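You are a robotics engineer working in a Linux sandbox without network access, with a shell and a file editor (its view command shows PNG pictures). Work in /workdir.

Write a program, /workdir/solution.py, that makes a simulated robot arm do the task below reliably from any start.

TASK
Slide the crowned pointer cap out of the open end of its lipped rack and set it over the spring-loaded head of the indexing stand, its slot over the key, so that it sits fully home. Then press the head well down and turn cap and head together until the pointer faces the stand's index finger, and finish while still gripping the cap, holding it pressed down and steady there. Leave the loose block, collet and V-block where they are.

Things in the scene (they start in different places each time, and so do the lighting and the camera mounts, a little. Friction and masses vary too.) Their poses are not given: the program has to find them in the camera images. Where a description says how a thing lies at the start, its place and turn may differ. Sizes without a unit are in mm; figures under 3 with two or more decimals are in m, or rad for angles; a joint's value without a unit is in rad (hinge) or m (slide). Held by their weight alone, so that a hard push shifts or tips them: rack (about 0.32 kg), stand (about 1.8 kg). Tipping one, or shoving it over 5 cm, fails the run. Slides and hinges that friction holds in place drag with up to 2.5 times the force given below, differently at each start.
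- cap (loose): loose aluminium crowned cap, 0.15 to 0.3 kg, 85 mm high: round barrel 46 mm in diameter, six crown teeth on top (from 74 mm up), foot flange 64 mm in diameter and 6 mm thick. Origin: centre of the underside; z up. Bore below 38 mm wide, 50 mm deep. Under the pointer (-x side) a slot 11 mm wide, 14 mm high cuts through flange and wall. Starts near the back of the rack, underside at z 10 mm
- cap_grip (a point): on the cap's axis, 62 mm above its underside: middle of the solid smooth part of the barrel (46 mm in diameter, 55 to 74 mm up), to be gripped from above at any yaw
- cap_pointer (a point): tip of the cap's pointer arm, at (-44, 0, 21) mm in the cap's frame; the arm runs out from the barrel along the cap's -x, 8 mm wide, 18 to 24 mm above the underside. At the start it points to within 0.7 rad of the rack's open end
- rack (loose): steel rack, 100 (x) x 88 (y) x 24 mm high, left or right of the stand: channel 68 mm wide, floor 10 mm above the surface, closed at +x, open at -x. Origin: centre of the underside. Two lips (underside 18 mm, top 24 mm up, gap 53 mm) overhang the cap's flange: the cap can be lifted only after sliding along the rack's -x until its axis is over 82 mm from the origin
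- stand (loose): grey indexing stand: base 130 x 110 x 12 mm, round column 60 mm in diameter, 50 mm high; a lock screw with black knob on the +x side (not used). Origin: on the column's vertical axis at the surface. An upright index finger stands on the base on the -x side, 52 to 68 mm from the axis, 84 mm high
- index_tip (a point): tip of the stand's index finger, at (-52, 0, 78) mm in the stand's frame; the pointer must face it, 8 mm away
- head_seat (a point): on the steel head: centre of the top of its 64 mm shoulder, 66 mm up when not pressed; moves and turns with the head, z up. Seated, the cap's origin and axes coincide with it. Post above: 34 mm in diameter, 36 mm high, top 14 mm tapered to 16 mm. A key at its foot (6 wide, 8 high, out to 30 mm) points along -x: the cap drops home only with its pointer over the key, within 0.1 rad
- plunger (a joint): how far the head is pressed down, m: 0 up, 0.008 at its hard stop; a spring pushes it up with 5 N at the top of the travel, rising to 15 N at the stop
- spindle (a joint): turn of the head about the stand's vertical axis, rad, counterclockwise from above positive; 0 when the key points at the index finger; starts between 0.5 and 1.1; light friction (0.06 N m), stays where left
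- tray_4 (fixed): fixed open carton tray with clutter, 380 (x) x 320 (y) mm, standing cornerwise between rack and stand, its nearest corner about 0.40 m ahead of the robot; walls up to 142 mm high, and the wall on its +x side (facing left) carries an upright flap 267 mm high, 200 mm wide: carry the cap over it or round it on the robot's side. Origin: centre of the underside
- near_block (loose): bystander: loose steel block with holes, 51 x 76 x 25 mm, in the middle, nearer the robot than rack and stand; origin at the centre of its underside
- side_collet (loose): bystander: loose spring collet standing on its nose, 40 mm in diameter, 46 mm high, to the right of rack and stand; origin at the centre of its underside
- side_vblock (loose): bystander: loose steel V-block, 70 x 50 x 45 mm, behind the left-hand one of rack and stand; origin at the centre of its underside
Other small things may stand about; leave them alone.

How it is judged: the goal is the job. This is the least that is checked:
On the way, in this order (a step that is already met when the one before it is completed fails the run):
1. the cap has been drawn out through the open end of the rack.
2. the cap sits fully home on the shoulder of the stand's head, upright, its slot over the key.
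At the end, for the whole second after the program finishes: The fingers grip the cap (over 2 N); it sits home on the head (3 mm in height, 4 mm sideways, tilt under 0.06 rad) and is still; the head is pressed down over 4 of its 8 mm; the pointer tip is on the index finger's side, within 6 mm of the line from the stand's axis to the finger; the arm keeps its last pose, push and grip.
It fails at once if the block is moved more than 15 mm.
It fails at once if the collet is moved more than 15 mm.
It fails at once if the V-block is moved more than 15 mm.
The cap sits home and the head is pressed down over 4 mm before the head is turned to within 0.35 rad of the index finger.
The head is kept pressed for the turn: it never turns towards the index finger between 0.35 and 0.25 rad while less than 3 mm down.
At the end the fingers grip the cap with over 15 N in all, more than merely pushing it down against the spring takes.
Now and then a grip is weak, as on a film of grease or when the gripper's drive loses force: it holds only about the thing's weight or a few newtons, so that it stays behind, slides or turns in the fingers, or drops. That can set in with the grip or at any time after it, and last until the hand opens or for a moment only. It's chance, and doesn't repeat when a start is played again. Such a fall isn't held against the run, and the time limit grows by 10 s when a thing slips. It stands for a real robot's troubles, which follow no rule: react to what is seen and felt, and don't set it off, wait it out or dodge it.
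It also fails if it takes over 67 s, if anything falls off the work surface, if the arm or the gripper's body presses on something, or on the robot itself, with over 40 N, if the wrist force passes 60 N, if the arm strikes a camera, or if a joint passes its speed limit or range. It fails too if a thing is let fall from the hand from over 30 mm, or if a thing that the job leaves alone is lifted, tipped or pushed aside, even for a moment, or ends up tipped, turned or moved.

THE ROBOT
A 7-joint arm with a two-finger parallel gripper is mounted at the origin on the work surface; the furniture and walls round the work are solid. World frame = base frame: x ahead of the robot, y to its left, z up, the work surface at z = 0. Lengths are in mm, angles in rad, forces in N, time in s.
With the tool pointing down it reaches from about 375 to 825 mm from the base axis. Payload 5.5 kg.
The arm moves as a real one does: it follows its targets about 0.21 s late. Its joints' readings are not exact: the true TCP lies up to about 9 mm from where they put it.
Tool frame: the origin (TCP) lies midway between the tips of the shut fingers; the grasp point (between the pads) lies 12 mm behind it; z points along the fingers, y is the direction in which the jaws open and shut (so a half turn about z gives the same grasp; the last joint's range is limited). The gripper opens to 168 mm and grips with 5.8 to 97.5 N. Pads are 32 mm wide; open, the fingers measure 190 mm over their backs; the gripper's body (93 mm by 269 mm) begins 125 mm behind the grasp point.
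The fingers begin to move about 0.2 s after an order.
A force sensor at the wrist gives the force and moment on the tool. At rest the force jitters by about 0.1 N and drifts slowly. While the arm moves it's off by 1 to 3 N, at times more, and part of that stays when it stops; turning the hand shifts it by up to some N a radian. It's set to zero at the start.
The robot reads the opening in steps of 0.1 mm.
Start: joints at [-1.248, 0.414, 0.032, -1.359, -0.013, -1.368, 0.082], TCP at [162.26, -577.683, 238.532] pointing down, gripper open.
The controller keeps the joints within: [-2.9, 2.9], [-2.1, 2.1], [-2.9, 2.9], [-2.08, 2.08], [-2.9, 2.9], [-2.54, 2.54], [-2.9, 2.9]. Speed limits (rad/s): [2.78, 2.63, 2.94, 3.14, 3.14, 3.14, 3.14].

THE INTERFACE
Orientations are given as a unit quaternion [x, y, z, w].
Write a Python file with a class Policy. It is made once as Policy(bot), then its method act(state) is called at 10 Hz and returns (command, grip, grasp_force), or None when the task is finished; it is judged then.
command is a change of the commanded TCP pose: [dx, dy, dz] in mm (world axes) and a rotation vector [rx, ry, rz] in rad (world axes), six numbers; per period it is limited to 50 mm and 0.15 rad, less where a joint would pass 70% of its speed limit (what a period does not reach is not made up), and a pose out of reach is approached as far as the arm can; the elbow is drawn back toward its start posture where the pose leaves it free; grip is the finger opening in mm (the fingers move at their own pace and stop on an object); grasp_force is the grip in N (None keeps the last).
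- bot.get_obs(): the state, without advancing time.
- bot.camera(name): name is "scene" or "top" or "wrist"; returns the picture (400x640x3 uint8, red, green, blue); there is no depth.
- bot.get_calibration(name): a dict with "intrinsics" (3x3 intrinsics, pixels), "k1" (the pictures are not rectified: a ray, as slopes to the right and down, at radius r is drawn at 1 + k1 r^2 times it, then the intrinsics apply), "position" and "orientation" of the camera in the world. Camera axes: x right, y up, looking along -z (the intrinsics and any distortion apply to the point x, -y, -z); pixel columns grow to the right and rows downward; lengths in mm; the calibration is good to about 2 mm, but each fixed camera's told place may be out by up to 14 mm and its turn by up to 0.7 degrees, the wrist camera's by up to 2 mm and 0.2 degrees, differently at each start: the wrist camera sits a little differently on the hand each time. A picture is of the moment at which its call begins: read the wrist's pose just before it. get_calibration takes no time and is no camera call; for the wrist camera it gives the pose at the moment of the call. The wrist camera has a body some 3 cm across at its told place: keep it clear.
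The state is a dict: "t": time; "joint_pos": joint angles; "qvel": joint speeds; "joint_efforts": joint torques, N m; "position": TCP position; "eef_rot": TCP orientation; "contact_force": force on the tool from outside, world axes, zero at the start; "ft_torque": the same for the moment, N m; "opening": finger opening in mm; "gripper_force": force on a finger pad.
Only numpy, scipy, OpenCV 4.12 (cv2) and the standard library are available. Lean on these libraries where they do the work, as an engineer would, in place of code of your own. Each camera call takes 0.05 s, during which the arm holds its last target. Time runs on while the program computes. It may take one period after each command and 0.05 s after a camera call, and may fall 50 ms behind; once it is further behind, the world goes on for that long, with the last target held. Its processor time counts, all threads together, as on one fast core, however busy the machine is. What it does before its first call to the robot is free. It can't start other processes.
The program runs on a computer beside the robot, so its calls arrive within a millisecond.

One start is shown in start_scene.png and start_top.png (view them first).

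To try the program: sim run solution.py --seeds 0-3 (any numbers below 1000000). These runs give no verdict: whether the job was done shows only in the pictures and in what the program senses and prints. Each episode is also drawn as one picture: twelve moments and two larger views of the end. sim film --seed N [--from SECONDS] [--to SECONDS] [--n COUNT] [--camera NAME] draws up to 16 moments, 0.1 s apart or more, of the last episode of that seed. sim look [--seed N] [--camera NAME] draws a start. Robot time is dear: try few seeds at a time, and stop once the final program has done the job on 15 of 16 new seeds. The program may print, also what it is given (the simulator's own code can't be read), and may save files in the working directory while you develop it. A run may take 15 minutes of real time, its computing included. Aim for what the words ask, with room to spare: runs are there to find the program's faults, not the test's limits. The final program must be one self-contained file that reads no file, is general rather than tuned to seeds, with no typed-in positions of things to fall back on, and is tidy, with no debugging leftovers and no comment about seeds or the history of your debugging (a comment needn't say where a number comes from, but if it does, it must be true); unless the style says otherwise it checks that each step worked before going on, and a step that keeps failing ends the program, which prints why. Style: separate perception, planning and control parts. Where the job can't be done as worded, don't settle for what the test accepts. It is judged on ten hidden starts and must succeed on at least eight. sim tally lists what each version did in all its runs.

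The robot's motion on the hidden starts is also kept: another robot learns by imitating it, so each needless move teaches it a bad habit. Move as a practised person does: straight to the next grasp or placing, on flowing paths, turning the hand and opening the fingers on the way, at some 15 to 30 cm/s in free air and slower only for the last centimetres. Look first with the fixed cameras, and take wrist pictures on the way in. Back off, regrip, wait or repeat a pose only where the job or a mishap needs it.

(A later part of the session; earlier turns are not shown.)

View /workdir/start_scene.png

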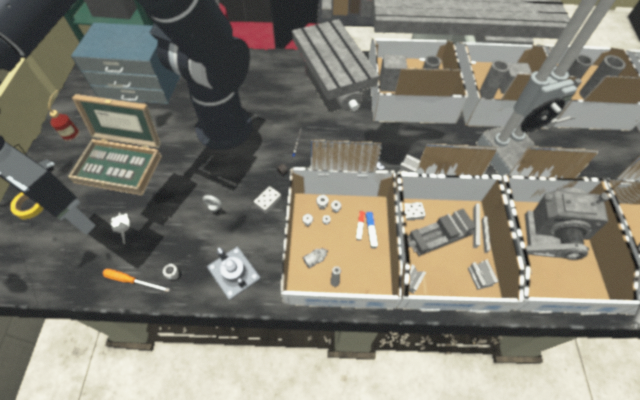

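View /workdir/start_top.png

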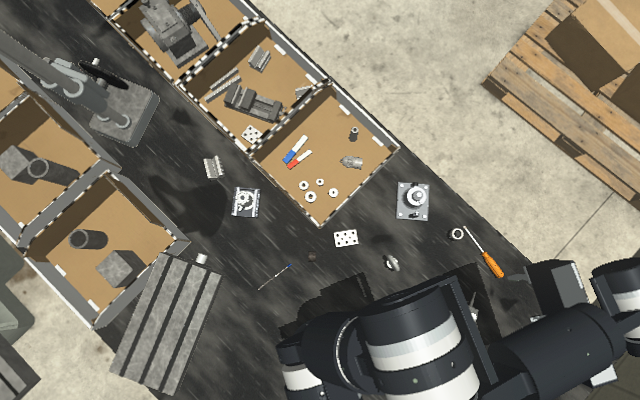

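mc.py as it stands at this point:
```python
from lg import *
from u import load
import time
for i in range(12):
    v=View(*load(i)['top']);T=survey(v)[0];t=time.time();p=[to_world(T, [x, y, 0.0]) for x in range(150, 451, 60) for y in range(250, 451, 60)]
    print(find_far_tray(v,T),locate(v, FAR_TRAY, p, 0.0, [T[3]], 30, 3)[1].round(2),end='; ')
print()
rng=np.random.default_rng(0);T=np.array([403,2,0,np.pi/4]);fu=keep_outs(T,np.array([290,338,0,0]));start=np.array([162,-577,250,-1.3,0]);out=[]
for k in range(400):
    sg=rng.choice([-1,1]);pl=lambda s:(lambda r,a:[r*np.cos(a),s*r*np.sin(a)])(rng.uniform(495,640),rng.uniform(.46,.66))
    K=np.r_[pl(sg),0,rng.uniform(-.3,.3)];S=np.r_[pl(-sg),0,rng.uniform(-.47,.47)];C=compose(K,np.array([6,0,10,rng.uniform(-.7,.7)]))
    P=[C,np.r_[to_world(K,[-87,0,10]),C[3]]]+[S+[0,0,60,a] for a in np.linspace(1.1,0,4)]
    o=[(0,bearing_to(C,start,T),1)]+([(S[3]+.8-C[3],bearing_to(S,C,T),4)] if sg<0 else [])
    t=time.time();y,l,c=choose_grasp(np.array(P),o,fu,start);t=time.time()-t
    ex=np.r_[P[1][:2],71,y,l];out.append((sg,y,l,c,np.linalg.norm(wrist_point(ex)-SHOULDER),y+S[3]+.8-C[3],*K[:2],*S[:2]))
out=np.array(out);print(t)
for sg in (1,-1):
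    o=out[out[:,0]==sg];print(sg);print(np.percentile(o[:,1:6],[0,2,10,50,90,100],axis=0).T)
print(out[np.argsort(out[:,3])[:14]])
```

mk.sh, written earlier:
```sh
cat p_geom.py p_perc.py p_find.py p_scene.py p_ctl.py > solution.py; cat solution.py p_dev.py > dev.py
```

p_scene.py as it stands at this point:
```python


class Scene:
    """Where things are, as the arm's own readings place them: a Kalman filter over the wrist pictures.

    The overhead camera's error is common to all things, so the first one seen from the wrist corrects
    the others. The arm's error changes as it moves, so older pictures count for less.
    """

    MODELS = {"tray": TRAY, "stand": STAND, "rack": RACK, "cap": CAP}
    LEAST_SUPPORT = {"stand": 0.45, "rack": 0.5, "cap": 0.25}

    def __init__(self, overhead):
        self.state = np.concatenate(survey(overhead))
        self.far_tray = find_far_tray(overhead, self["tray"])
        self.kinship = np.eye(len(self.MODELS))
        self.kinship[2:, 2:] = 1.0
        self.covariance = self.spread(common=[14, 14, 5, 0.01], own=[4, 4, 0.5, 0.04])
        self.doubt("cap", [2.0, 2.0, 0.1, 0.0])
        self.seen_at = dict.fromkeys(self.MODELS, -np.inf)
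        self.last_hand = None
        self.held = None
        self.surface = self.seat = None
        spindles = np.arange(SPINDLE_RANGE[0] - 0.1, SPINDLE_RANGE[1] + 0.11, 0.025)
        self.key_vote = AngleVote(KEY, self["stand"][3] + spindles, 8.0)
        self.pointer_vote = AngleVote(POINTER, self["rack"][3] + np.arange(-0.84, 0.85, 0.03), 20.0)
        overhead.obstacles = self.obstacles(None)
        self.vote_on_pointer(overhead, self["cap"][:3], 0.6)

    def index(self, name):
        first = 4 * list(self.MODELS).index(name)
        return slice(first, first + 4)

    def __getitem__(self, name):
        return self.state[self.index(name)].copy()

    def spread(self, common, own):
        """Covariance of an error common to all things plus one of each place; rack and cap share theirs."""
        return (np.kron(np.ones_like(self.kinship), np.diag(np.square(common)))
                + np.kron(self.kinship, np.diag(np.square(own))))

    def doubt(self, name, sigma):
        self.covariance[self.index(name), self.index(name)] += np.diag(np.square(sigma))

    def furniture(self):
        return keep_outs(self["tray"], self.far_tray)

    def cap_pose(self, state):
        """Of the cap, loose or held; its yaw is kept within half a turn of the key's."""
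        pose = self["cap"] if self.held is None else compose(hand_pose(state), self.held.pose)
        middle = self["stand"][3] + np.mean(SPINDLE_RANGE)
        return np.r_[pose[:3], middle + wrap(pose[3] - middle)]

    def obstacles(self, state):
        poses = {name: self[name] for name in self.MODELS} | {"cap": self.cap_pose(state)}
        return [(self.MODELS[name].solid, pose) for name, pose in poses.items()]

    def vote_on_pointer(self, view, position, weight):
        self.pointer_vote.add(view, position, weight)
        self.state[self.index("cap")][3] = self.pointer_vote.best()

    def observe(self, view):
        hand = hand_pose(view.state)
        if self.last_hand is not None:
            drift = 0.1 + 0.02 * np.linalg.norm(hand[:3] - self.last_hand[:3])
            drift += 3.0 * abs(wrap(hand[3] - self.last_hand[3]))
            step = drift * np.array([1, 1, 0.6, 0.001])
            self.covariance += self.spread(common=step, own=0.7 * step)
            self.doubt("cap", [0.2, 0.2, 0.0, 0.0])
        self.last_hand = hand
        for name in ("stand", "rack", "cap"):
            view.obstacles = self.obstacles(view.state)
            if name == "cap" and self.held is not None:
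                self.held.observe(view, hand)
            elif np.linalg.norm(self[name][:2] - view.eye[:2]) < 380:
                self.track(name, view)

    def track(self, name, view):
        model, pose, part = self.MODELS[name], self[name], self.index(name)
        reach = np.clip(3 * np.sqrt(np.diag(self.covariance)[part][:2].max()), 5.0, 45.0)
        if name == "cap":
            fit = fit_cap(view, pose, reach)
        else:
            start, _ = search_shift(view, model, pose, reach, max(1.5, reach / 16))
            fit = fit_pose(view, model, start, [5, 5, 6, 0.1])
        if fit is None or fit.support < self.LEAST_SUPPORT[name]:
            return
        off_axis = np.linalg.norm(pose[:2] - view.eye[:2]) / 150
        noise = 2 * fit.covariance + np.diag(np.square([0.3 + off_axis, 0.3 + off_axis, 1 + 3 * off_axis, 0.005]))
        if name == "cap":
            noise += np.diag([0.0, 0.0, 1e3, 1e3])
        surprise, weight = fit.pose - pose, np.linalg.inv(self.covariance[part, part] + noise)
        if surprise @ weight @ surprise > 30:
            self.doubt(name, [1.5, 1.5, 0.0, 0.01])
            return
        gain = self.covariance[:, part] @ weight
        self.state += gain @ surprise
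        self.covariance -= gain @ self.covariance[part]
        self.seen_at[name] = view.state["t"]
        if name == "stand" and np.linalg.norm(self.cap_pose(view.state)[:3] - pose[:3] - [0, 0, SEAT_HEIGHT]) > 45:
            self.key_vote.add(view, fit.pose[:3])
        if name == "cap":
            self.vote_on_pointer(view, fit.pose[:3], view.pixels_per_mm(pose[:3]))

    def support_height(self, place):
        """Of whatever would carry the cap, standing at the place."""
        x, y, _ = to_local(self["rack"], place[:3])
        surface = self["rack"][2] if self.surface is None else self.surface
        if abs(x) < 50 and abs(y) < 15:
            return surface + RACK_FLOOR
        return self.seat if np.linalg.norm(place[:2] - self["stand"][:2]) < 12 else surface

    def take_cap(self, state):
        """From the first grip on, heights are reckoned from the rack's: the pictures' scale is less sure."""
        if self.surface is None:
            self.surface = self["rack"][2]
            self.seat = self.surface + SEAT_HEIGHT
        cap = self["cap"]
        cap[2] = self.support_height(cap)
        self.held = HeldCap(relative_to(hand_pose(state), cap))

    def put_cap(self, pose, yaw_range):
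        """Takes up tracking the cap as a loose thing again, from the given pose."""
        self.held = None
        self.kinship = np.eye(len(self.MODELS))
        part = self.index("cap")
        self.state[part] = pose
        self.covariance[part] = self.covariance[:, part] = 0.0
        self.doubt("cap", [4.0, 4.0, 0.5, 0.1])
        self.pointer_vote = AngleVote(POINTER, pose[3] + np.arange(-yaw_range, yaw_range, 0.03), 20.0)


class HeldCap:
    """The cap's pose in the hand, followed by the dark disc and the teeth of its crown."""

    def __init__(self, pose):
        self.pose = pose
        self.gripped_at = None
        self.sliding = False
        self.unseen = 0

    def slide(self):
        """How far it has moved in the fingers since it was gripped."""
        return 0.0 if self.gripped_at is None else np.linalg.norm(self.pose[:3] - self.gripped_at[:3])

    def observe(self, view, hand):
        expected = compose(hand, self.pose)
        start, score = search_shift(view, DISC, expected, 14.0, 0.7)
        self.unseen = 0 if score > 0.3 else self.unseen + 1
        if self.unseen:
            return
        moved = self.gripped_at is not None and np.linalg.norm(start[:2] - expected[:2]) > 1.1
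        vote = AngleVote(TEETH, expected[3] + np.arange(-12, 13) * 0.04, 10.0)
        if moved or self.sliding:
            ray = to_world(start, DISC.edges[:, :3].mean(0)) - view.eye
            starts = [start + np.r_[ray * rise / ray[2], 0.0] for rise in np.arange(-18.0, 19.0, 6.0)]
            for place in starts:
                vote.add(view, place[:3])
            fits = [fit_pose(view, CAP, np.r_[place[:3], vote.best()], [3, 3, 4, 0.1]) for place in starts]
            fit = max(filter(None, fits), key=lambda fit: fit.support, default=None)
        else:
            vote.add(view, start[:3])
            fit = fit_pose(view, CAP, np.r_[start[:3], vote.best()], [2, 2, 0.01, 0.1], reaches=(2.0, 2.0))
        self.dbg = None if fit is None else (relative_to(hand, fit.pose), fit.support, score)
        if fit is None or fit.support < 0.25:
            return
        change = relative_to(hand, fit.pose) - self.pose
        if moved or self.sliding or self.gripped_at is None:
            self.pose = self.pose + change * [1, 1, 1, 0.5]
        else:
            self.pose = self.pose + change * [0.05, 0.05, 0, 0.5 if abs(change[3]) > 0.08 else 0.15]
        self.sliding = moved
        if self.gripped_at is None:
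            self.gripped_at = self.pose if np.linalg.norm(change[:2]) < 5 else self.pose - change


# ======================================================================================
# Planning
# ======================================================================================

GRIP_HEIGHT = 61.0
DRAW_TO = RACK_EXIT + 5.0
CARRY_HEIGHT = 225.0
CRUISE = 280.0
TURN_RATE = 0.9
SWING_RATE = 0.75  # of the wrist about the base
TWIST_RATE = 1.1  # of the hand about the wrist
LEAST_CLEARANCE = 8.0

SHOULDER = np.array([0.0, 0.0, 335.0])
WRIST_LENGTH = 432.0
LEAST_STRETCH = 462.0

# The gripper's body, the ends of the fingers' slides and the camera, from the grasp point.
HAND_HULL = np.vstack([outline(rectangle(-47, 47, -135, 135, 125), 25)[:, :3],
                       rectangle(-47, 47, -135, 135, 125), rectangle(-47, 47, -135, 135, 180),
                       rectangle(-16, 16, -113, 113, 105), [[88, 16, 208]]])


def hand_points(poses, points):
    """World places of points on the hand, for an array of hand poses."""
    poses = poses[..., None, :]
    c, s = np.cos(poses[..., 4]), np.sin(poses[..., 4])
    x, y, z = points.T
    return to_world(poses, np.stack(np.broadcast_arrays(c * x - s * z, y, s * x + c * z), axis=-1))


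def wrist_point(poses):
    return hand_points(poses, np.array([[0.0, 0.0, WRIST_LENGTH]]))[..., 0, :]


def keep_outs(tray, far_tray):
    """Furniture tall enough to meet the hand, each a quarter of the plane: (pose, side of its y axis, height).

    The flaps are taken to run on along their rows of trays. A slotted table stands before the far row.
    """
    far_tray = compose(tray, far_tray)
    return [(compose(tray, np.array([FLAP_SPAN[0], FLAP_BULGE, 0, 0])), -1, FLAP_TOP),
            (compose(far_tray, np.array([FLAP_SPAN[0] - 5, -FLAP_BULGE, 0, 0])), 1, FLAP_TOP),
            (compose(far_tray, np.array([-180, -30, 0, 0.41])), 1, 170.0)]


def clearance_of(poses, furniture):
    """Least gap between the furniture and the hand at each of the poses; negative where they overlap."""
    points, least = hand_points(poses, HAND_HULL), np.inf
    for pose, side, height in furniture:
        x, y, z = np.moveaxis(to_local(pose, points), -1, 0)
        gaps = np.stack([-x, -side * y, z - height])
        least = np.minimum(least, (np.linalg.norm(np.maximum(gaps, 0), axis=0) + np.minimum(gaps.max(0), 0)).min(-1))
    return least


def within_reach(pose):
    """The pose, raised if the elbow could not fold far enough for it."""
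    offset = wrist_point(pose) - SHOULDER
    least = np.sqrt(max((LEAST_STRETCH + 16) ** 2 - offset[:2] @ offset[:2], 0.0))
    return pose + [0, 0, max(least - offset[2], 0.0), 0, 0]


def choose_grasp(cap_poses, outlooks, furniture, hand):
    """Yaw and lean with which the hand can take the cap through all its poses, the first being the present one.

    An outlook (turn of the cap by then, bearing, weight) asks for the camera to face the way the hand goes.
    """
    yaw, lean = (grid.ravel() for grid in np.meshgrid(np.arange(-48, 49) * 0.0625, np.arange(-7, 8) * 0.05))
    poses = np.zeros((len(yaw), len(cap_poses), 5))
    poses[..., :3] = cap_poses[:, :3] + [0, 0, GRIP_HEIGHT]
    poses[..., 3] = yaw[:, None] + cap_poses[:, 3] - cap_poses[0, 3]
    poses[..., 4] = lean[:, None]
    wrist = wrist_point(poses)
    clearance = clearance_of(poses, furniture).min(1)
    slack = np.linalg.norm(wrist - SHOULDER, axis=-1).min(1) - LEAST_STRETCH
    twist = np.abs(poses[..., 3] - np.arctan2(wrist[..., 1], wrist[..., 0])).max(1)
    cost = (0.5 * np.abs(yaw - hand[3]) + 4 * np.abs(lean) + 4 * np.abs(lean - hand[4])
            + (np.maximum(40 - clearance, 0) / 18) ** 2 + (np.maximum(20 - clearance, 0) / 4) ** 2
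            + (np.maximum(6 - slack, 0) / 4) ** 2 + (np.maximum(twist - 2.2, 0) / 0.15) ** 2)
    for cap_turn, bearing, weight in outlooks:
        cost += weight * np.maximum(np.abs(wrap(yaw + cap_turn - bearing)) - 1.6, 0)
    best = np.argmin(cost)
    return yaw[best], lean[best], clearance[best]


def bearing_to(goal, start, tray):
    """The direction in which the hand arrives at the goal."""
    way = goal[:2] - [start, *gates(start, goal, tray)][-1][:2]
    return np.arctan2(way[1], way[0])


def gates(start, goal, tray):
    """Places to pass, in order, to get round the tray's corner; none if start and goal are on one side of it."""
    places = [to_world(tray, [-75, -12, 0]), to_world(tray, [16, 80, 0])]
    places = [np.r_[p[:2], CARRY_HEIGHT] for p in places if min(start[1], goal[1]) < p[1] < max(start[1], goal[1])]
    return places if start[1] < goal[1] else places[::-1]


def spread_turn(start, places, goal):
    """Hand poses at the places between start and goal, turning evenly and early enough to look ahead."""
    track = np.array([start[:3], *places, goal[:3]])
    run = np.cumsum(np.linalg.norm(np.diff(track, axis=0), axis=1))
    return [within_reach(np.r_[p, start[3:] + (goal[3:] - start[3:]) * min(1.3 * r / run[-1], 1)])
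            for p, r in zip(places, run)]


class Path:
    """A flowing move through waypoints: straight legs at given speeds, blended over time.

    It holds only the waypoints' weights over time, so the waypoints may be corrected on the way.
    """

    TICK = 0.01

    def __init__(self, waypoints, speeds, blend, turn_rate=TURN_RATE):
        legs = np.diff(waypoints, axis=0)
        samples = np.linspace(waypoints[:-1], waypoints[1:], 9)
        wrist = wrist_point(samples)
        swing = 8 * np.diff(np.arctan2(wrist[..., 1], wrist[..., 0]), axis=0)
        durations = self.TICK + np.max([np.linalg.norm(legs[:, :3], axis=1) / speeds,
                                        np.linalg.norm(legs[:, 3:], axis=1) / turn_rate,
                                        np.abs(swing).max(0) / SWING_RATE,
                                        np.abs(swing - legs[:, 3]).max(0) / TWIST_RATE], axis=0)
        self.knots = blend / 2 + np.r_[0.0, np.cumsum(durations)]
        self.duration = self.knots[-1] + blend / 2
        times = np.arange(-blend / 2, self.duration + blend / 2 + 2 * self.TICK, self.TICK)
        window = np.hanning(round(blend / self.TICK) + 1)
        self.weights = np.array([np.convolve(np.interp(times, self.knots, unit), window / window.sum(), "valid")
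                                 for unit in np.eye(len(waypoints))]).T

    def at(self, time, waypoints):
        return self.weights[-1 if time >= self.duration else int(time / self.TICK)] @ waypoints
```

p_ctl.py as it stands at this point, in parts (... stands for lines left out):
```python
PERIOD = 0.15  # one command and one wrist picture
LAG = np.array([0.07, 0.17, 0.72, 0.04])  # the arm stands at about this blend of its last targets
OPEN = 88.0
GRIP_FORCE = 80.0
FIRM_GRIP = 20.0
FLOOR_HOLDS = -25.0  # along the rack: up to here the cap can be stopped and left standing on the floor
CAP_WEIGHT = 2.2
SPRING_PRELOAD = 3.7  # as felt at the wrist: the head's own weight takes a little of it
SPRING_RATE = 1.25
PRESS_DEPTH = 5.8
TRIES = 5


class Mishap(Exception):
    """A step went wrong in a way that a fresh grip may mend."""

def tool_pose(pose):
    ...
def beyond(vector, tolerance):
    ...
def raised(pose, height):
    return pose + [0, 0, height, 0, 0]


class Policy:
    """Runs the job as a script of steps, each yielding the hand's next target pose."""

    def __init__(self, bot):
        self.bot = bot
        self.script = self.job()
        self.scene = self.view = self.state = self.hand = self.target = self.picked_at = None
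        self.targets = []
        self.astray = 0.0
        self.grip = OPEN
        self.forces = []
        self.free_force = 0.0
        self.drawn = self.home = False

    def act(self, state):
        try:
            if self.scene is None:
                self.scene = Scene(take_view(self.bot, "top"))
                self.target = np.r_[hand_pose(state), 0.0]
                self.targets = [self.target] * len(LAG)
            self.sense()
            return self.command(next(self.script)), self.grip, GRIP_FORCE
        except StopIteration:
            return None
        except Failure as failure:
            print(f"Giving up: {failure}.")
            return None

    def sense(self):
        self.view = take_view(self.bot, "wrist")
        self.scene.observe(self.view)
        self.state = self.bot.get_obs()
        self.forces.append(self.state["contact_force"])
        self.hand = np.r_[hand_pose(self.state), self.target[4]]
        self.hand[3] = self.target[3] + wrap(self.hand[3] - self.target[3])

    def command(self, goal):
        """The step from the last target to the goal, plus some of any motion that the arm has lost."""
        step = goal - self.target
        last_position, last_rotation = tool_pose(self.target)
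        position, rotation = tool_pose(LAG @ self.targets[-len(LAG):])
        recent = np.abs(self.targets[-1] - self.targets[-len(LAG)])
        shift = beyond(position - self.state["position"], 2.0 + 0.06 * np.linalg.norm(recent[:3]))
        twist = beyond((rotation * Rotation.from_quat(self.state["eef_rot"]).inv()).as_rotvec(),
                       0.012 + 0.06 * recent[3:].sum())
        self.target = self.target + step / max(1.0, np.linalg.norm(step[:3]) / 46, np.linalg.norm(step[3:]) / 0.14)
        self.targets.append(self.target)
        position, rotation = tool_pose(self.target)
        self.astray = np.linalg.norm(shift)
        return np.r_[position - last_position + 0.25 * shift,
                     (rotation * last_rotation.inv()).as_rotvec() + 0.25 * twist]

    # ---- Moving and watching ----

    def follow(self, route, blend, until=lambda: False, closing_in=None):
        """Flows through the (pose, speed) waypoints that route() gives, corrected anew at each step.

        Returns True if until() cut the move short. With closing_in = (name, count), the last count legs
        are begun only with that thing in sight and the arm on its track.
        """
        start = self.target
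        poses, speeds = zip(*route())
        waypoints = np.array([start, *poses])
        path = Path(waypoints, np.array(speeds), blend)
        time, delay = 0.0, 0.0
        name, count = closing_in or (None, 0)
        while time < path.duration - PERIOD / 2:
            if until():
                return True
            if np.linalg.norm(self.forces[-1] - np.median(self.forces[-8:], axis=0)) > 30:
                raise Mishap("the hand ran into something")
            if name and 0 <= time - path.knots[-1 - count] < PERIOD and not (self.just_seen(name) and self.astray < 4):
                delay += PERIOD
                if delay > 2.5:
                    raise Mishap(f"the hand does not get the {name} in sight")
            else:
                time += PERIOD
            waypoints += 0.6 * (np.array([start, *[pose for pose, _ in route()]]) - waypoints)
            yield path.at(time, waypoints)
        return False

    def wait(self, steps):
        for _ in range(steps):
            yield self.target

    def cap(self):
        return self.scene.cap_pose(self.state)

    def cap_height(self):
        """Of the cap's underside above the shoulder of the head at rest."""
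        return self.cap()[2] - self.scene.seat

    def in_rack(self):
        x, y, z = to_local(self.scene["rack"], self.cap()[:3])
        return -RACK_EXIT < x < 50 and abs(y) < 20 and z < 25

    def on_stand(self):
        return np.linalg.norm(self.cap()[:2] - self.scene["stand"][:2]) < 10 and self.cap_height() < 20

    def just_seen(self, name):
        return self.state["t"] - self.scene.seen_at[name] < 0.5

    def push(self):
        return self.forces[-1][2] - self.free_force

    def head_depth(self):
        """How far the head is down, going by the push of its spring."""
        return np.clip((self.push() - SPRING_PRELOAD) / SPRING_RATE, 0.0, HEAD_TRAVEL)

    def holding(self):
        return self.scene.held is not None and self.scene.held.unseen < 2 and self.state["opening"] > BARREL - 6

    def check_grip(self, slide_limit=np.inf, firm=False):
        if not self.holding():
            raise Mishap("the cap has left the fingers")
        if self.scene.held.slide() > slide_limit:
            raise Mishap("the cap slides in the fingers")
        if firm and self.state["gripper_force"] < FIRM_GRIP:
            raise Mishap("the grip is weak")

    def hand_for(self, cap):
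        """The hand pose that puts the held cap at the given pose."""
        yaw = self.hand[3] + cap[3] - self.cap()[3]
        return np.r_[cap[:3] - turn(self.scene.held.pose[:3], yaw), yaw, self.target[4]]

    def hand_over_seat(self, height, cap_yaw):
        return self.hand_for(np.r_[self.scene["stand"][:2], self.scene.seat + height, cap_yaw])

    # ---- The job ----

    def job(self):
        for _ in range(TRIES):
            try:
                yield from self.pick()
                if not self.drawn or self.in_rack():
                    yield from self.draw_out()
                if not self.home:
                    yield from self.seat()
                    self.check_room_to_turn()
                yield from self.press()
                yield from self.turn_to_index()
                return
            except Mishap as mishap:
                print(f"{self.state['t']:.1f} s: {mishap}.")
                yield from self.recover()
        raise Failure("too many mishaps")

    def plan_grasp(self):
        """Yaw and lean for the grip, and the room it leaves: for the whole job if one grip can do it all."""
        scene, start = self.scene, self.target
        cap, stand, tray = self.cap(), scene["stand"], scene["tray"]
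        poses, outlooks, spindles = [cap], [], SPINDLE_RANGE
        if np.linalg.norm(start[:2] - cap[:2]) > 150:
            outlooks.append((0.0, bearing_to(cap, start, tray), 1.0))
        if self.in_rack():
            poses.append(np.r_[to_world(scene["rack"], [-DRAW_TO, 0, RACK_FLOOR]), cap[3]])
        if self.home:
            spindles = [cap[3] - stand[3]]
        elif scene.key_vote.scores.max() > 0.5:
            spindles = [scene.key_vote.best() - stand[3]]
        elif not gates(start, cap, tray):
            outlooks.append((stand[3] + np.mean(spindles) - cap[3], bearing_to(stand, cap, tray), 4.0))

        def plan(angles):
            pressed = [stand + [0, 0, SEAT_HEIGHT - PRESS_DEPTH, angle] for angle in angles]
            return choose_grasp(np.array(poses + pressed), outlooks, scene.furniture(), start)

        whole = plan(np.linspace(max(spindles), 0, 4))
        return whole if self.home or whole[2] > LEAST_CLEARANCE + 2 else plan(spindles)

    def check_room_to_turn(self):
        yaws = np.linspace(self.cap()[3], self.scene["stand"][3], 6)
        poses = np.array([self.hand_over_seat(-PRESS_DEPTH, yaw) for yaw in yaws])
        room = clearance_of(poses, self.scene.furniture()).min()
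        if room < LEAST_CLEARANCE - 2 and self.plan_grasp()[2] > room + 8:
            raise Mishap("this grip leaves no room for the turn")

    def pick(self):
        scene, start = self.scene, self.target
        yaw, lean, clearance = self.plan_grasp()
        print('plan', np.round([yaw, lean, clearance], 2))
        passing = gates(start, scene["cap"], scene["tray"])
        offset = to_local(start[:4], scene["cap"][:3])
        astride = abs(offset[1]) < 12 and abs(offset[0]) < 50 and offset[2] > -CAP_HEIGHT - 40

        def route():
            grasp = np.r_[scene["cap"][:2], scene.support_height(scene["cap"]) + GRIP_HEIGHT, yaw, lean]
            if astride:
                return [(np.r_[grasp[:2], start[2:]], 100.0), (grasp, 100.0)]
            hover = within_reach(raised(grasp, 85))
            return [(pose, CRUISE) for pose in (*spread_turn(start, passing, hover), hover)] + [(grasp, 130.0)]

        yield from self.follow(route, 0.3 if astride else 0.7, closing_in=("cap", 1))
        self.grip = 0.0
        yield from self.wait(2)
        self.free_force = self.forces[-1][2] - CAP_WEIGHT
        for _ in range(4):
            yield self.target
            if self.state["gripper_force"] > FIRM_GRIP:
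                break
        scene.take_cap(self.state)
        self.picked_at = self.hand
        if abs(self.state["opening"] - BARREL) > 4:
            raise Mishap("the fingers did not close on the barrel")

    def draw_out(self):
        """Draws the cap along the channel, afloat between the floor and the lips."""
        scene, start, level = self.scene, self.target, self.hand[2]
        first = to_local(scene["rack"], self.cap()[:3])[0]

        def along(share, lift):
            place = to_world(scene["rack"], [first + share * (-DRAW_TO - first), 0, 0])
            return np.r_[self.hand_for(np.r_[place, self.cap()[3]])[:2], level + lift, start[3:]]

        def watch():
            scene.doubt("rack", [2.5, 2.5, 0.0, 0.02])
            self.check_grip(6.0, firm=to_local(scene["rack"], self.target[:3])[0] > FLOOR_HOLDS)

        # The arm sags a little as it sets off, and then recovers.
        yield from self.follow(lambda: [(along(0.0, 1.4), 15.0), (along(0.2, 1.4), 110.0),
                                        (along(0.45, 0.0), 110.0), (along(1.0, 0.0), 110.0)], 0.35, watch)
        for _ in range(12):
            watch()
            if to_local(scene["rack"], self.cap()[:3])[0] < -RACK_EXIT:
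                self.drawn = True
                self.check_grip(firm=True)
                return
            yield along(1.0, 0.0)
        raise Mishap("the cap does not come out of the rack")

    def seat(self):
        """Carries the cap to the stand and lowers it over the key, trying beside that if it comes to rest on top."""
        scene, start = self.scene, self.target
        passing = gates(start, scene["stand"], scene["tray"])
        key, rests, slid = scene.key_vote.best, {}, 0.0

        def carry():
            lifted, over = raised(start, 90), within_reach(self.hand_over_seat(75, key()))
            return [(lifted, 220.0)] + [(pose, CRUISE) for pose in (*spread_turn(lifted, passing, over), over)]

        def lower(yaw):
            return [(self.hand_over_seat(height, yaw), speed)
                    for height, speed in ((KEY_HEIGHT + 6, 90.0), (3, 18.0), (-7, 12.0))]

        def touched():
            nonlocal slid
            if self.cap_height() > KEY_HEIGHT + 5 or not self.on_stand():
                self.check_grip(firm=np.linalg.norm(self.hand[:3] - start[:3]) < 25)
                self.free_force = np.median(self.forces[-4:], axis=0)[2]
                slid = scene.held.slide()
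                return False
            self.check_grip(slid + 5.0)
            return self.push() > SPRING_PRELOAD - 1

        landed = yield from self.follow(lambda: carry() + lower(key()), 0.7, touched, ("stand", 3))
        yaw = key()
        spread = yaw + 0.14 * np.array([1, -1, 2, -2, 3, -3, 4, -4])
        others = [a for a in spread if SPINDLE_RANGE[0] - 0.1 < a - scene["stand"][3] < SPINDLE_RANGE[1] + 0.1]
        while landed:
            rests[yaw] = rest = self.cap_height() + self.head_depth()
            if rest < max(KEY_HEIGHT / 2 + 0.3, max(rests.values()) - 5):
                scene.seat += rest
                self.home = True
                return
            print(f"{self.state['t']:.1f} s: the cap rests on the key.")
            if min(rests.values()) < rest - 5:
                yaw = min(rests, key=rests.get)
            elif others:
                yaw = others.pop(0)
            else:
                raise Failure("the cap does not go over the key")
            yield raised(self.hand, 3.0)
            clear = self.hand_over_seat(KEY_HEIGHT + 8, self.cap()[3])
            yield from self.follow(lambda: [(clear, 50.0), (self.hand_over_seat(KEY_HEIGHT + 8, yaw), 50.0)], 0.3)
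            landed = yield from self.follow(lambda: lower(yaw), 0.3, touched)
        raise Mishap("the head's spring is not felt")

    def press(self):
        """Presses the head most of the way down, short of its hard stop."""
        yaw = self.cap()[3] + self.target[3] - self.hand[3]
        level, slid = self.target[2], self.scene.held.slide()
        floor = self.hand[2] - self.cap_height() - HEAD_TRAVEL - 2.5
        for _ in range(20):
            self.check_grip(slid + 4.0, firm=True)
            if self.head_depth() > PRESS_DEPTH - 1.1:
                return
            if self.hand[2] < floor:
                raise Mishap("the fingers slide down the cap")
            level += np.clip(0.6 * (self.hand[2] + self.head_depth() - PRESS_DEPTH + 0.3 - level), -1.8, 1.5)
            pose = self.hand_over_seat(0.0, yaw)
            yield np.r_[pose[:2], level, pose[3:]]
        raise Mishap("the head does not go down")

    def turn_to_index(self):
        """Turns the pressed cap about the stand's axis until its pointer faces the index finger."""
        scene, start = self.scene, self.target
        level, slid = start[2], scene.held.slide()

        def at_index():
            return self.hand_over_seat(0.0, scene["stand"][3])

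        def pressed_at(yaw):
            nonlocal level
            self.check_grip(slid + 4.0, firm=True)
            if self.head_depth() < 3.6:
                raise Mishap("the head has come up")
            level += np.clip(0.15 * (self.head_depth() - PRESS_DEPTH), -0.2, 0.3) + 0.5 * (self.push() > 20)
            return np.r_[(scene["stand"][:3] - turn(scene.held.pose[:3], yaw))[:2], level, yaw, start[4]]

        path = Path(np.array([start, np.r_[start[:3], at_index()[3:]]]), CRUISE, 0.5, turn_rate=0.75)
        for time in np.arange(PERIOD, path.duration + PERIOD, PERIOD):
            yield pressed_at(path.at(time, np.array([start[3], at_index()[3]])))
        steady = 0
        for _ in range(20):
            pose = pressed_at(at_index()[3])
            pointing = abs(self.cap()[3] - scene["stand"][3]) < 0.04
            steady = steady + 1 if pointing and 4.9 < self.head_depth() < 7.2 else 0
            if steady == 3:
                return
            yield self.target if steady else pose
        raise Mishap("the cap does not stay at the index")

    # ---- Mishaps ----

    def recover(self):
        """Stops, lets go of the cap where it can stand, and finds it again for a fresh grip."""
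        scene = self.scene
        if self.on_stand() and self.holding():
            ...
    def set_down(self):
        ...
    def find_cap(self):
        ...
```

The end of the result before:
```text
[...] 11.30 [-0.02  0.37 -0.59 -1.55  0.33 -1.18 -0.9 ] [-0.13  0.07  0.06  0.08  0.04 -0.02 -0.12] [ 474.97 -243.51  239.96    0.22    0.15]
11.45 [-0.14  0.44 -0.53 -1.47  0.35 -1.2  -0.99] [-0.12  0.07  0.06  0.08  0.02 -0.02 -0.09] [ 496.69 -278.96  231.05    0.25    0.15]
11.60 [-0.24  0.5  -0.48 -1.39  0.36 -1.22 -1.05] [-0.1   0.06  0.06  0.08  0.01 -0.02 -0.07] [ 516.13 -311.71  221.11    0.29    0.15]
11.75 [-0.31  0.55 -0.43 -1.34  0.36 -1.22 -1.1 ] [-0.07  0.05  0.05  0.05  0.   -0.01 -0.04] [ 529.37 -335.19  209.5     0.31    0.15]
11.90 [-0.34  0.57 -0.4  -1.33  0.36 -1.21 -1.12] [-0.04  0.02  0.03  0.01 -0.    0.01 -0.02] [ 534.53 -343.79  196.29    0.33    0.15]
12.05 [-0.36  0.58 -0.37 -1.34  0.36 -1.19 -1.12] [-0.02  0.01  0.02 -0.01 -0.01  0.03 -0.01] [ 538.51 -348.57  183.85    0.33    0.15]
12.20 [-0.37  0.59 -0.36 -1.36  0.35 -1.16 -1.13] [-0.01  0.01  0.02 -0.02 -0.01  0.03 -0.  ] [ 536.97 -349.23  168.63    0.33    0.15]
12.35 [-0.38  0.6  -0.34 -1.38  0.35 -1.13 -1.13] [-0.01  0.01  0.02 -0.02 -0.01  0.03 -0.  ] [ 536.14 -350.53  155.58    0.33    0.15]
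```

```bash
cd /workdir; python3 - <<'E'
s=open('p_scene.py').read()
s=s.replace("4 * np.abs(lean) + 4 * np.abs(lean - hand[4])","8 * np.abs(lean) + 8 * np.abs(lean - hand[4])")
s=s.replace("(np.maximum(40 - clearance, 0) / 18) ** 2 + (np.maximum(20 - clearance, 0) / 4) ** 2","(np.maximum(40 - clearance, 0) / 22) ** 2 + (np.maximum(22 - clearance, 0) / 4) ** 2")
s=s.replace("[-75, -12, 0]","[-64, -22, 0]").replace("[16, 80, 0]","[28, 74, 0]").replace("CARRY_HEIGHT = 225.0","CARRY_HEIGHT = 232.0")
s=s.replace("TWIST_RATE = 1.1","TWIST_RATE = 1.0")
open('p_scene.py','w').write(s)
s=open('p_ctl.py').read()
a=s.index('    def press(self)');b=s.index('    # ---- Mishaps')
s=s[:a]+'''    def pressing(self, yaw, depth, gain):
        """The next target at the given yaw of the hand: on the stand's axis, steering the head to the depth."""
        under_way = LAG @ np.array(self.targets[-len(LAG):])[:, 2] - self.target[2]
        rise = np.clip(gain * (self.head_depth() + under_way - depth), -1.8, 1.0) + 0.5 * (self.push() > 20)
        place = self.scene["stand"][:3] - turn(self.scene.held.pose[:3], yaw)
        return np.r_[place[:2], self.target[2] + rise, yaw, self.target[4]]

    def press(self):
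        """Presses the head most of the way down, short of its hard stop."""
        slid, floor = self.scene.held.slide(), self.hand[2] - self.cap_height() - HEAD_TRAVEL - 1.5
        for _ in range(20):
            self.check_grip(slid + 4.0, firm=True)
            if self.head_depth() > PRESS_DEPTH - 1.2:
                return
            if self.hand[2] < floor:
                raise Mishap("the fingers slide down the cap")
            yield self.pressing(self.target[3], PRESS_DEPTH - 0.4, 0.6)
        raise Mishap("the head does not go down")

    def turn_to_index(self):
        """Turns the pressed cap until its pointer faces the index finger. False if the head comes up on the way."""
        start, slid, steady = self.target, self.scene.held.slide(), 0

        def index_yaw():
            return self.hand_over_seat(0.0, self.scene["stand"][3])[3]

        path = Path(np.array([start, np.r_[start[:3], index_yaw(), start[4]]]), CRUISE, 0.5,
                    turn_rate=0.75 - abs(start[4]))
        for time in np.arange(PERIOD, path.duration + 3.0, PERIOD):
            self.check_grip(slid + 4.0, firm=True)
            if self.head_depth() < 3.8:
                yield np.r_[self.target[:3], self.hand[3], start[4]]
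                return False
            pointing = time > path.duration and abs(self.cap()[3] - self.scene["stand"][3]) < 0.04
            steady = steady + 1 if pointing and 5.0 < self.head_depth() < 7.0 else 0
            if steady == 3:
                return True
            yaw = path.at(time, np.array([start[3], index_yaw()]))
            yield self.target if steady else self.pressing(yaw, PRESS_DEPTH, 0.35)
        return False

'''+s[b:]
s=s.replace('''                yield from self.press()
                yield from self.turn_to_index()
                return
''','''                for _ in range(3):
                    yield from self.press()
                    if (yield from self.turn_to_index()):
                        return
                    print("again")
                raise Mishap("the head does not stay down at the index")
''').replace("PRESS_DEPTH = 5.8","PRESS_DEPTH = 6.0")
s=s.replace('''        self.grip = 0.0
''','''        for _ in range(4):
            if np.linalg.norm(self.hand[:3] - self.target[:3]) > 5:
                yield self.target
        self.grip = 0.0
''')
open('p_ctl.py','w').write(s)
E
sh mk.sh;OMP_NUM_THREADS=1 python3 mc.py | sed -n 3,14p; sim run dev.py --seeds 10; sim run dev.py --seeds 15;  sim run dev.py --seeds 20-25
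```

```text
1
[[ -0.94  -0.88  -0.81  -0.56  -0.38   0.19]
 [ -0.15  -0.1    0.     0.     0.05   0.35]
 [  9.23  17.66  22.05  29.91  46.91  60.94]
 [462.52 466.11 472.22 521.75 572.93 601.44]
 [ -1.22  -0.93  -0.55   0.17   0.9    1.29]]
-1
[[ -2.    -1.94  -1.75  -0.88   1.     1.88]
 [ -0.35  -0.24   0.     0.     0.19   0.35]
 [-18.81  -3.88   5.06  24.81  39.13  56.41]
 [451.39 455.45 464.13 501.05 562.92 610.25]
 [ -0.72  -0.63  -0.55  -0.47   1.97   2.62]]
seed 10: ran (18.39 s, 0.19 s of it while the program computed)
  peaks (forces smoothed over 0.04 s; joint_speed as a share of its limit): {'wrist_N': 12.47, 'joint_speed': 0.41}
  printed:
    plan [-0.69  0.1  20.42]
    log d/r32468.pkl
    again
seed 10 drawn, picture: /workdir/pics/film_45_10.png
1 run
seed 15: ran (19.04 s, 0.24 s of it while the program computed)
  peaks (forces smoothed over 0.04 s; joint_speed as a share of its limit): {'wrist_N': 16.08, 'joint_speed': 0.42}
  printed:
    plan [-0.69  0.1  27.26]
    log d/r31936.pkl
    again
seed 15 drawn, picture: /workdir/pics/film_46_15.png
1 run
seed 20: ran (18.16 s, 0.26 s of it while the program computed)
  peaks (forces smoothed over 0.04 s; joint_speed as a share of its limit): {'wrist_N': 10.64, 'joint_speed': 0.33}
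  printed:
    plan [ 0.94  0.   36.02]
    log d/r34170.pkl
    10.7 s: the cap rests on the key.
    12.2 s: the cap rests on the key.
seed 21: ran (15.8 s, 0.3 s of it while the program computed)
  peaks (forces smoothed over 0.04 s; joint_speed as a share of its limit): {'wrist_N': 10.38, 'joint_speed': 0.24}
  printed:
    plan [-0.62  0.   28.3 ]
    log d/r33380.pkl
seed 22: ran (13.95 s, 0.25 s of it while the program computed)
  peaks (forces smoothed over 0.04 s; joint_speed as a share of its limit): {'wrist_N': 15.1, 'joint_speed': 0.28}
  printed:
    plan [-1.62  0.1  23.31]
    log d/r33208.pkl
seed 23: ran (22.69 s, 0.29 s of it while the program computed)
  peaks (forces smoothed over 0.04 s; joint_speed as a share of its limit): {'wrist_N': 11.39, 'joint_speed': 0.38}
  printed:
    plan [-0.56  0.   37.47]
    log d/r31719.pkl
    12.2 s: the cap rests on the key.
    13.9 s: the cap rests on the key.
    15.7 s: the cap rests on the key.
    17.3 s: the cap rests on the key.
seed 24: ran (13.65 s, 0.25 s of it while the program computed)
  peaks (forces smoothed over 0.04 s; joint_speed as a share of its limit): {'wrist_N': 9.45, 'joint_speed': 0.44}
  printed:
    plan [-0.25  0.   20.88]
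    log d/r32981.pkl
seed 25: ran (16.3 s, 0.2 s of it while the program computed)
  peaks (forces smoothed over 0.04 s; joint_speed as a share of its limit): {'wrist_N': 10.78, 'joint_speed': 0.38}
  printed:
    plan [-0.56  0.   20.08]
    log d/r31452.pkl
seed 20 drawn, picture: /workdir/pics/film_52_20.png
seed 21 drawn, picture: /workdir/pics/film_52_21.png
seed 22 drawn, picture: /workdir/pics/film_52_22.png
seed 23 drawn, picture: /workdir/pics/film_52_23.png
seed 24 drawn, picture: /workdir/pics/film_52_24.png
seed 25 drawn, picture: /workdir/pics/film_52_25.png
6 run
```

```bash
cd /workdir; wc -l p_*.py; cat p_geom.py p_perc.py
```

```bash
cd /workdir; cat p_find.py p_scene.py
```

```bash
cd /workdir; cat p_ctl.py
```

```bash
cd /workdir; cat p_dev.py lg.py sm.py fr.py inj.sh mk.sh; sim tally
```

```text
  404 p_ctl.py
   23 p_dev.py
   57 p_find.py
  192 p_geom.py
  167 p_perc.py
  309 p_scene.py
 1152 total
"""Takes the crowned cap out of its rack, seats it on the indexing stand and turns it to the index.

Parts: shapes, perception (edge models fitted to the pictures), planning, control.
Lengths are in mm and angles in rad. A pose is (x, y, z, yaw) of something upright.
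The hand's pose is that of its grasp point, its yaw the heading of the camera's side; a fifth
number, the lean, tips the wrist away from that side about the axis of the jaws.
"""
from dataclasses import dataclass

import cv2
import numpy as np
from scipy.interpolate import CubicSpline
from scipy.ndimage import gaussian_filter1d
from scipy.spatial import ConvexHull
from scipy.spatial.transform import Rotation

cv2.setNumThreads(1)

# ======================================================================================
# Shapes
# ======================================================================================

RACK_FLOOR = 10.0
RACK_EXIT = 82.0
SEAT_HEIGHT = 66.0
POST_TOP = 102.0
KEY_HEIGHT = 8.0
HEAD_TRAVEL = 8.0
SPINDLE_RANGE = (0.5, 1.1)
CAP_HEIGHT = 85.0
BARREL = 46.0
TRAY_SIZE = (380.0, 320.0)
FLAP_TOP = 267.0
FLAP_WIDTH = 200.0
FLAP_BULGE = 12.0
PAD_DEPTH = 12.0


def wrap(angle, period=2 * np.pi):
    return (angle + period / 2) % period - period / 2


def heading(angle):
    return np.array([np.cos(angle), np.sin(angle), 0.0])


def turn(points, angle):
    """Points turned about z; the angle may be an array that broadcasts against them."""
    c, s = np.cos(angle), np.sin(angle)
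    x, y, z = points[..., 0], points[..., 1], points[..., 2]
    return np.stack(np.broadcast_arrays(c * x - s * y, s * x + c * y, z), axis=-1)


def to_world(pose, points):
    return turn(np.asarray(points, float), pose[..., 3]) + pose[..., :3]


def to_local(pose, points):
    return turn(np.asarray(points, float) - pose[..., :3], -pose[..., 3])


def compose(pose, relative):
    return np.r_[to_world(pose, relative[:3]), pose[3] + relative[3]]


def relative_to(pose, other):
    return np.r_[to_local(pose, other[:3]), other[3] - pose[3]]


def rectangle(x0, x1, y0, y1, z):
    return np.array([[x0, y0, z], [x1, y0, z], [x1, y1, z], [x0, y1, z]], float)


def circle(radius, z, corners=24, x=0.0, y=0.0):
    angles = np.arange(corners) * 2 * np.pi / corners
    return turn(np.array([radius, 0.0, z]), angles) + [x, y, 0.0]


def box(x0, x1, y0, y1, z0, z1):
    return np.vstack([rectangle(x0, x1, y0, y1, z0), rectangle(x0, x1, y0, y1, z1)])


def frustum(r0, r1, z0, z1):
    return np.vstack([circle(r0, z0, 12), circle(r1, z1, 12)])


def outline(corners, step, closed=True, dark_inside=False):
    """Edge samples along a level, counterclockwise contour: rows of (point, way to the darker side)."""
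    ends = np.roll(corners, -1, axis=0) if closed else corners[1:]
    rows = []
    for a, b in zip(corners, ends):
        length = np.linalg.norm(b - a)
        count = max(1, round(length / step))
        side = turn((b - a) / length, np.pi / 2 if dark_inside else -np.pi / 2)
        rows += [np.r_[a + (b - a) * (i + 0.5) / count, side] for i in range(count)]
    return np.array(rows)


def ring(radius, z, samples, dark_inside=False):
    points = circle(radius, z, samples)
    return np.hstack([points, points * [1, 1, 0] / (-radius if dark_inside else radius)])


class Solid:
    """A union of convex pieces, each given by its corner points, that can hide things."""

    def __init__(self, *pieces):
        faces = [np.unique(ConvexHull(p).equations.round(5), axis=0) for p in pieces]
        self.starts = np.cumsum([0] + [len(f) for f in faces[:-1]])
        self.planes = np.vstack(faces).astype(np.float32)
        self.planes[:, 3] += 0.3

    def hides(self, points, eye):
        """Which sight lines from the points to the eye pass through it (all in its own frame)."""
        rays = (eye - points).reshape(-1, 3).T.astype(np.float32)
        height = self.planes[:, :3] @ points.reshape(-1, 3).T.astype(np.float32) + self.planes[:, 3:]
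        slope = self.planes[:, :3] @ rays + np.float32(1e-6)
        crossing = -height / slope
        enter = np.where(slope < 0, crossing, np.float32(0))
        leave = np.where(slope > 0, crossing, np.float32(1))
        hidden = np.zeros(rays.shape[1], bool)
        for a, b in zip(self.starts, [*self.starts[1:], None]):
            hidden |= np.maximum(enter[a:b].max(0), 0) < np.minimum(leave[a:b].min(0), 1)
        return hidden.reshape(points.shape[:-1])


@dataclass
class Model:
    edges: np.ndarray
    solid: Solid


def stand_models():
    base = (-73, 57, -55, 55)
    post = [frustum(17, 17, SEAT_HEIGHT, 88), frustum(17, 8, 88, POST_TOP)]
    solid = Solid(box(*base, 0, 12), frustum(30, 32, 12, SEAT_HEIGHT), *post,
                  box(-69, -52, -7, 7, 12, 84), box(30, 60, -12, 12, 22, 46))
    edges = np.vstack([outline(rectangle(*base, 12), 5), ring(32, SEAT_HEIGHT, 48),
                       ring(17, SEAT_HEIGHT, 24, dark_inside=True), ring(8, POST_TOP, 16)])

    def key_contour(z):
        return np.array([[-18, 3, z], [-30, 3, z], [-30, -3, z], [-18, -3, z]], float)

    key_top = SEAT_HEIGHT + KEY_HEIGHT
    key_edges = np.vstack([outline(key_contour(key_top), 1.5, closed=False),
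                           outline(key_contour(SEAT_HEIGHT), 1.5, closed=False, dark_inside=True)])
    key_solid = Solid(box(-30, -15, -3, 3, SEAT_HEIGHT - 2, key_top), *post)
    return Model(edges, solid), Model(key_edges, key_solid)


def rack_model():
    lips = [(-50, 50, 26.5, 44), (-50, 50, -44, -26.5)]
    solid = Solid(box(-50, 50, -44, 44, 0, RACK_FLOOR), *[box(*lip, 18, 24) for lip in lips])
    mouth = np.array([[-50, 26, RACK_FLOOR], [-50, -26, RACK_FLOOR]], float)
    edges = [outline(rectangle(*lip, 24), 4) for lip in lips] + [outline(mouth, 4, closed=False)]
    return Model(np.vstack(edges), solid)


def cap_models():
    sixths = np.arange(6) * np.pi / 3
    tooth = (16.3, 21.5, -5.8, 5.8)
    solid = Solid(frustum(32, 32, 0, 6), frustum(23.4, 23.4, 6, 74), box(-44, -20, -4, 4, 18, 24),
                  *[turn(box(*tooth, 72, 85), a) for a in sixths])
    flange = ring(32, 6, 48)
    flange = flange[flange[:, 0] > -29]
    disc = ring(6.9, 76, 28, dark_inside=True)
    teeth = np.vstack([outline(turn(rectangle(*tooth, 85), a), 2.9) for a in sixths])
    pointer = outline(np.array([[-26, 4.8, 24], [-41, 4.8, 24], [-45, 0, 24], [-41, -4.8, 24], [-26, -4.8, 24]], float),
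                      1.0, closed=False)
    return [Model(np.vstack(edges), solid) for edges in ([flange, disc, teeth], [pointer, teeth[::2]], [teeth], [disc])]


STAND, KEY = stand_models()
RACK = rack_model()
CAP, POINTER, TEETH, DISC = cap_models()

# The tray's frame has its origin at the near corner, x along the wall with the flap, y out of that wall.
FLAP_SPAN = ((TRAY_SIZE[1] - FLAP_WIDTH) / 2, (TRAY_SIZE[1] + FLAP_WIDTH) / 2)
TRAY = Model(outline(np.array([[TRAY_SIZE[1], 0, 135], [0, 0, 135], [0, -TRAY_SIZE[0], 135]], float),
                     8, closed=False),
             Solid(box(0, TRAY_SIZE[1], -TRAY_SIZE[0], 0, 0, 135), box(*FLAP_SPAN, -4, FLAP_BULGE, 0, FLAP_TOP)))

# Across the aisle stands a like tray: the foot of its near corner, with x along the aisle and y into the tray.
FAR_TRAY = Model(np.vstack([outline(np.array([[0, 42, 0], [0, 0, 0], [150, 0, 0]], float), 3, closed=False),
                            outline(np.array([[150, 0, 0], [TRAY_SIZE[1], 0, 0]], float), 12, closed=False)]),
                 Solid(box(1, TRAY_SIZE[1], 1, TRAY_SIZE[0], 0, 135)))

# From the TCP, z towards the wrist; the finger's y is counted outward from the face of its pad.
FINGER = Solid(np.vstack([rectangle(-18, 18, -1.5, 13, -2), rectangle(-18, 18, -1.5, 14, 30)]),
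               np.vstack([rectangle(-18, 18, 0, 14, 30), rectangle(-18, 18, 6, 28, 100)]),
               box(-16, 16, 0, 90, 112, 140))
PALM = Solid(box(-47, 21, -135, 135, 137, 160))


# ======================================================================================
# Perception
# ======================================================================================

def hand_pose(state):
    axes = Rotation.from_quat(state["eef_rot"]).as_matrix()
    return np.r_[state["position"] - PAD_DEPTH * axes[:, 2], np.arctan2(axes[0, 1], -axes[1, 1])]


class View:
    """One picture, the camera that took it and what stands in its way."""

    def __init__(self, image, calibration):
        self.image = image
        self.grey = cv2.GaussianBlur(cv2.cvtColor(image, cv2.COLOR_RGB2GRAY).astype(np.float32), (0, 0), 0.6)
        self.eye = np.array(calibration["position"], float)
        self.axes = Rotation.from_quat(calibration["orientation"]).as_matrix() * [1, -1, -1]
        intrinsics = np.asarray(calibration["intrinsics"])
        self.focal, self.centre = np.diag(intrinsics)[:2], intrinsics[:2, 2]
        self.k1 = calibration["k1"]
        self.state = None
        self.obstacles = []

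    def project(self, points):
        local = (points - self.eye) @ self.axes
        slopes = np.clip(local[..., :2] / np.maximum(local[..., 2:], 1.0), -2, 2)
        return slopes * (1 + self.k1 * (slopes ** 2).sum(-1, keepdims=True)) * self.focal + self.centre

    def sample(self, pixels):
        grid = pixels.reshape(len(pixels), -1, 2).astype(np.float32)
        values = cv2.remap(self.grey, grid, None, cv2.INTER_LINEAR, borderMode=cv2.BORDER_REPLICATE)
        return values.reshape(pixels.shape[:-1])

    def pixels_per_mm(self, point):
        return self.focal[0] / max((point - self.eye) @ self.axes[:, 2], 1.0)

    def hides(self, points, ignore):
        hidden = np.zeros(points.shape[:-1], bool)
        for solid, pose in self.obstacles:
            if solid is not ignore:
                hidden |= solid.hides(to_local(pose, points), to_local(pose, self.eye))
        if self.state is not None:
            axes = Rotation.from_quat(self.state["eef_rot"]).as_matrix() * [1, -1, -1]
            local, eye = (points - self.state["position"]) @ axes, (self.eye - self.state["position"]) @ axes
            hidden |= PALM.hides(local, eye)
            pad = [0, self.state["opening"] / 2, 0]
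            for mirror in ([1, 1, 1], [1, -1, 1]):
                hidden |= FINGER.hides(local * mirror - pad, eye * mirror - pad)
        return hidden

    def edges(self, model, pose):
        """The model's edge points at the pose(s): in the world, in pixels, their normals, which are seen."""
        pose = pose[..., None, :]
        points = to_world(pose, model.edges[:, :3])
        side = turn(model.edges[:, 3:], pose[..., 3])
        pixels = self.project(points)
        along = self.project(points + turn(side, np.pi / 2)) - pixels
        normals = along[..., ::-1] * [-1, 1] / (np.linalg.norm(along, axis=-1, keepdims=True) + 1e-9)
        seen = np.all((pixels > 4) & (pixels < np.array(self.grey.shape[::-1]) - 5), axis=-1)
        local = np.broadcast_to(model.edges[:, :3], points.shape)
        seen &= ~model.solid.hides(local, to_local(pose, self.eye)) & ~self.hides(points, model.solid)
        return points, pixels, normals, seen

    def contrast(self, pixels, normals, level):
        """How clearly the picture darkens along the normals, between -1 and 1."""
        step = self.sample(pixels - 0.8 * normals) - self.sample(pixels + 0.8 * normals)
        return step / (np.abs(step) + level)


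def take_view(bot, name):
    calibration, state = bot.get_calibration(name), bot.get_obs()
    view = View(bot.camera(name), calibration)
    if name == "wrist":
        view.state = state
    return view


def search_shift(view, model, pose, reach, step):
    """The level shift of the pose, within reach, that suits the picture best, and its mean contrast."""
    _, pixels, normals, seen = view.edges(model, pose)
    if seen.sum() < 15:
        return pose, 0.0
    ticks = np.arange(-np.ceil(reach / step), np.ceil(reach / step) + 1) * step
    shifts = np.stack(np.meshgrid(ticks, ticks, [0.0]), axis=-1).reshape(-1, 3)
    middle = to_world(pose, model.edges[:, :3].mean(0))
    offsets = view.project(middle + shifts) - view.project(middle)
    scores = view.contrast(pixels[seen] + offsets[:, None], normals[seen], 20.0).mean(1)
    best = np.argmax(scores)
    return pose + np.r_[shifts[best], 0.0], scores[best]


def find_edges(view, pixels, normals, reach):
    """Offset along each normal of the nearest clear light-to-dark step, its clearness and its glare."""
    offsets = np.arange(-reach - 1.0, reach + 1.01, 0.5)
    profile = view.sample(pixels[:, None] + offsets[:, None] * normals[:, None])
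    step, offsets = profile[:, :-2] - profile[:, 2:], offsets[1:-1]
    before, here, after = step[:, :-2], step[:, 1:-1], step[:, 2:]
    clear = np.where((here >= before) & (here > after) & (here > 1.5), here / (np.abs(here) + 8.0), 0.0)
    best = np.argmax(clear * np.exp(-0.5 * (offsets[1:-1] / reach) ** 2), axis=1)
    at = np.arange(len(best)), best
    bend = np.minimum(before[at] - 2 * here[at] + after[at], -1e-6)
    offset = offsets[1:-1][best] + np.clip(0.25 * (before[at] - after[at]) / bend, -0.25, 0.25)
    glare = np.clip((view.sample(pixels + (offset[:, None] - 1.5) * normals) - 200) / 55, 0, 1) * here[at] / 60
    return offset, clear[at], glare


@dataclass
class Fit:
    pose: np.ndarray
    covariance: np.ndarray
    support: float


def fit_pose(view, model, start, spread, reaches=(4.0, 2.5, 2.0)):
    """Fits the model's edges to the picture, near the start pose. None if too little of it is in view.

    Overexposed faces bleed into their surroundings; the width of that is fitted along with the pose.
    """
    prior = np.diag(1 / np.r_[spread, 0.4] ** 2)
    change = np.zeros(5)
    seen = view.edges(model, start)[3]
    if seen.sum() < 0.25 * len(seen):
        return None
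    edges = model.edges[seen]
    for reach in reaches:
        pose = start + change[:4]
        points, side = to_world(pose, edges[:, :3]), turn(edges[:, 3:], pose[3])
        pixels = view.project(points)
        along = view.project(points + turn(side, np.pi / 2)) - pixels
        normals = along[:, ::-1] * [-1, 1] / np.linalg.norm(along, axis=1, keepdims=True)
        offset, clear, glare = find_edges(view, pixels, normals, reach)
        moved = [to_world(pose + d, edges[:, :3]) for d in 1e-3 * np.eye(4)]
        jacobian = np.c_[((view.project(np.array(moved)) - pixels) * normals).sum(-1).T / 1e-3, glare]
        target = offset + jacobian[:, :4] @ change[:4]
        for scale in (reach / 2, reach / 3, reach / 4):
            error = target - jacobian @ change
            weight = clear / (1 + (error / scale) ** 2) ** 2
            information = jacobian.T @ (weight[:, None] * jacobian)
            change = np.linalg.solve(information + prior, jacobian.T @ (weight * target))
    support = np.mean((np.abs(target - jacobian @ change) < 0.8) & (clear > 0.25))
    covariance = np.linalg.inv(information + 0.1 * prior)[:4, :4]
    return Fit(start + change[:4], covariance, support)


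class AngleVote:
    """Gathers, over many pictures, the evidence for the yaw of a small feature on a known axis."""

    def __init__(self, model, angles, level):
        self.model, self.angles, self.level = model, angles, level
        self.scores = -1e-3 * (angles - angles.mean()) ** 2

    def add(self, view, position, weight=1.0):
        poses = np.c_[np.tile(position, (len(self.angles), 1)), self.angles]
        _, pixels, normals, seen = view.edges(self.model, poses)
        self.scores += weight * (view.contrast(pixels, normals, self.level) * seen).mean(1)

    def best(self):
        fine = np.linspace(self.angles[0], self.angles[-1], 10 * len(self.angles))
        return fine[np.argmax(CubicSpline(self.angles, gaussian_filter1d(self.scores, 1.0))(fine))]


def fit_cap(view, pose, reach):
    """Finds the dark disc of the crown near the pose and fits the cap there, at the pose's height and yaw."""
    start, score = search_shift(view, DISC, pose, reach, max(0.8, reach / 20))
    return fit_pose(view, CAP, start, [2, 2, 0.01, 0.01], reaches=(2.0, 2.0)) if score > 0.35 else None
```

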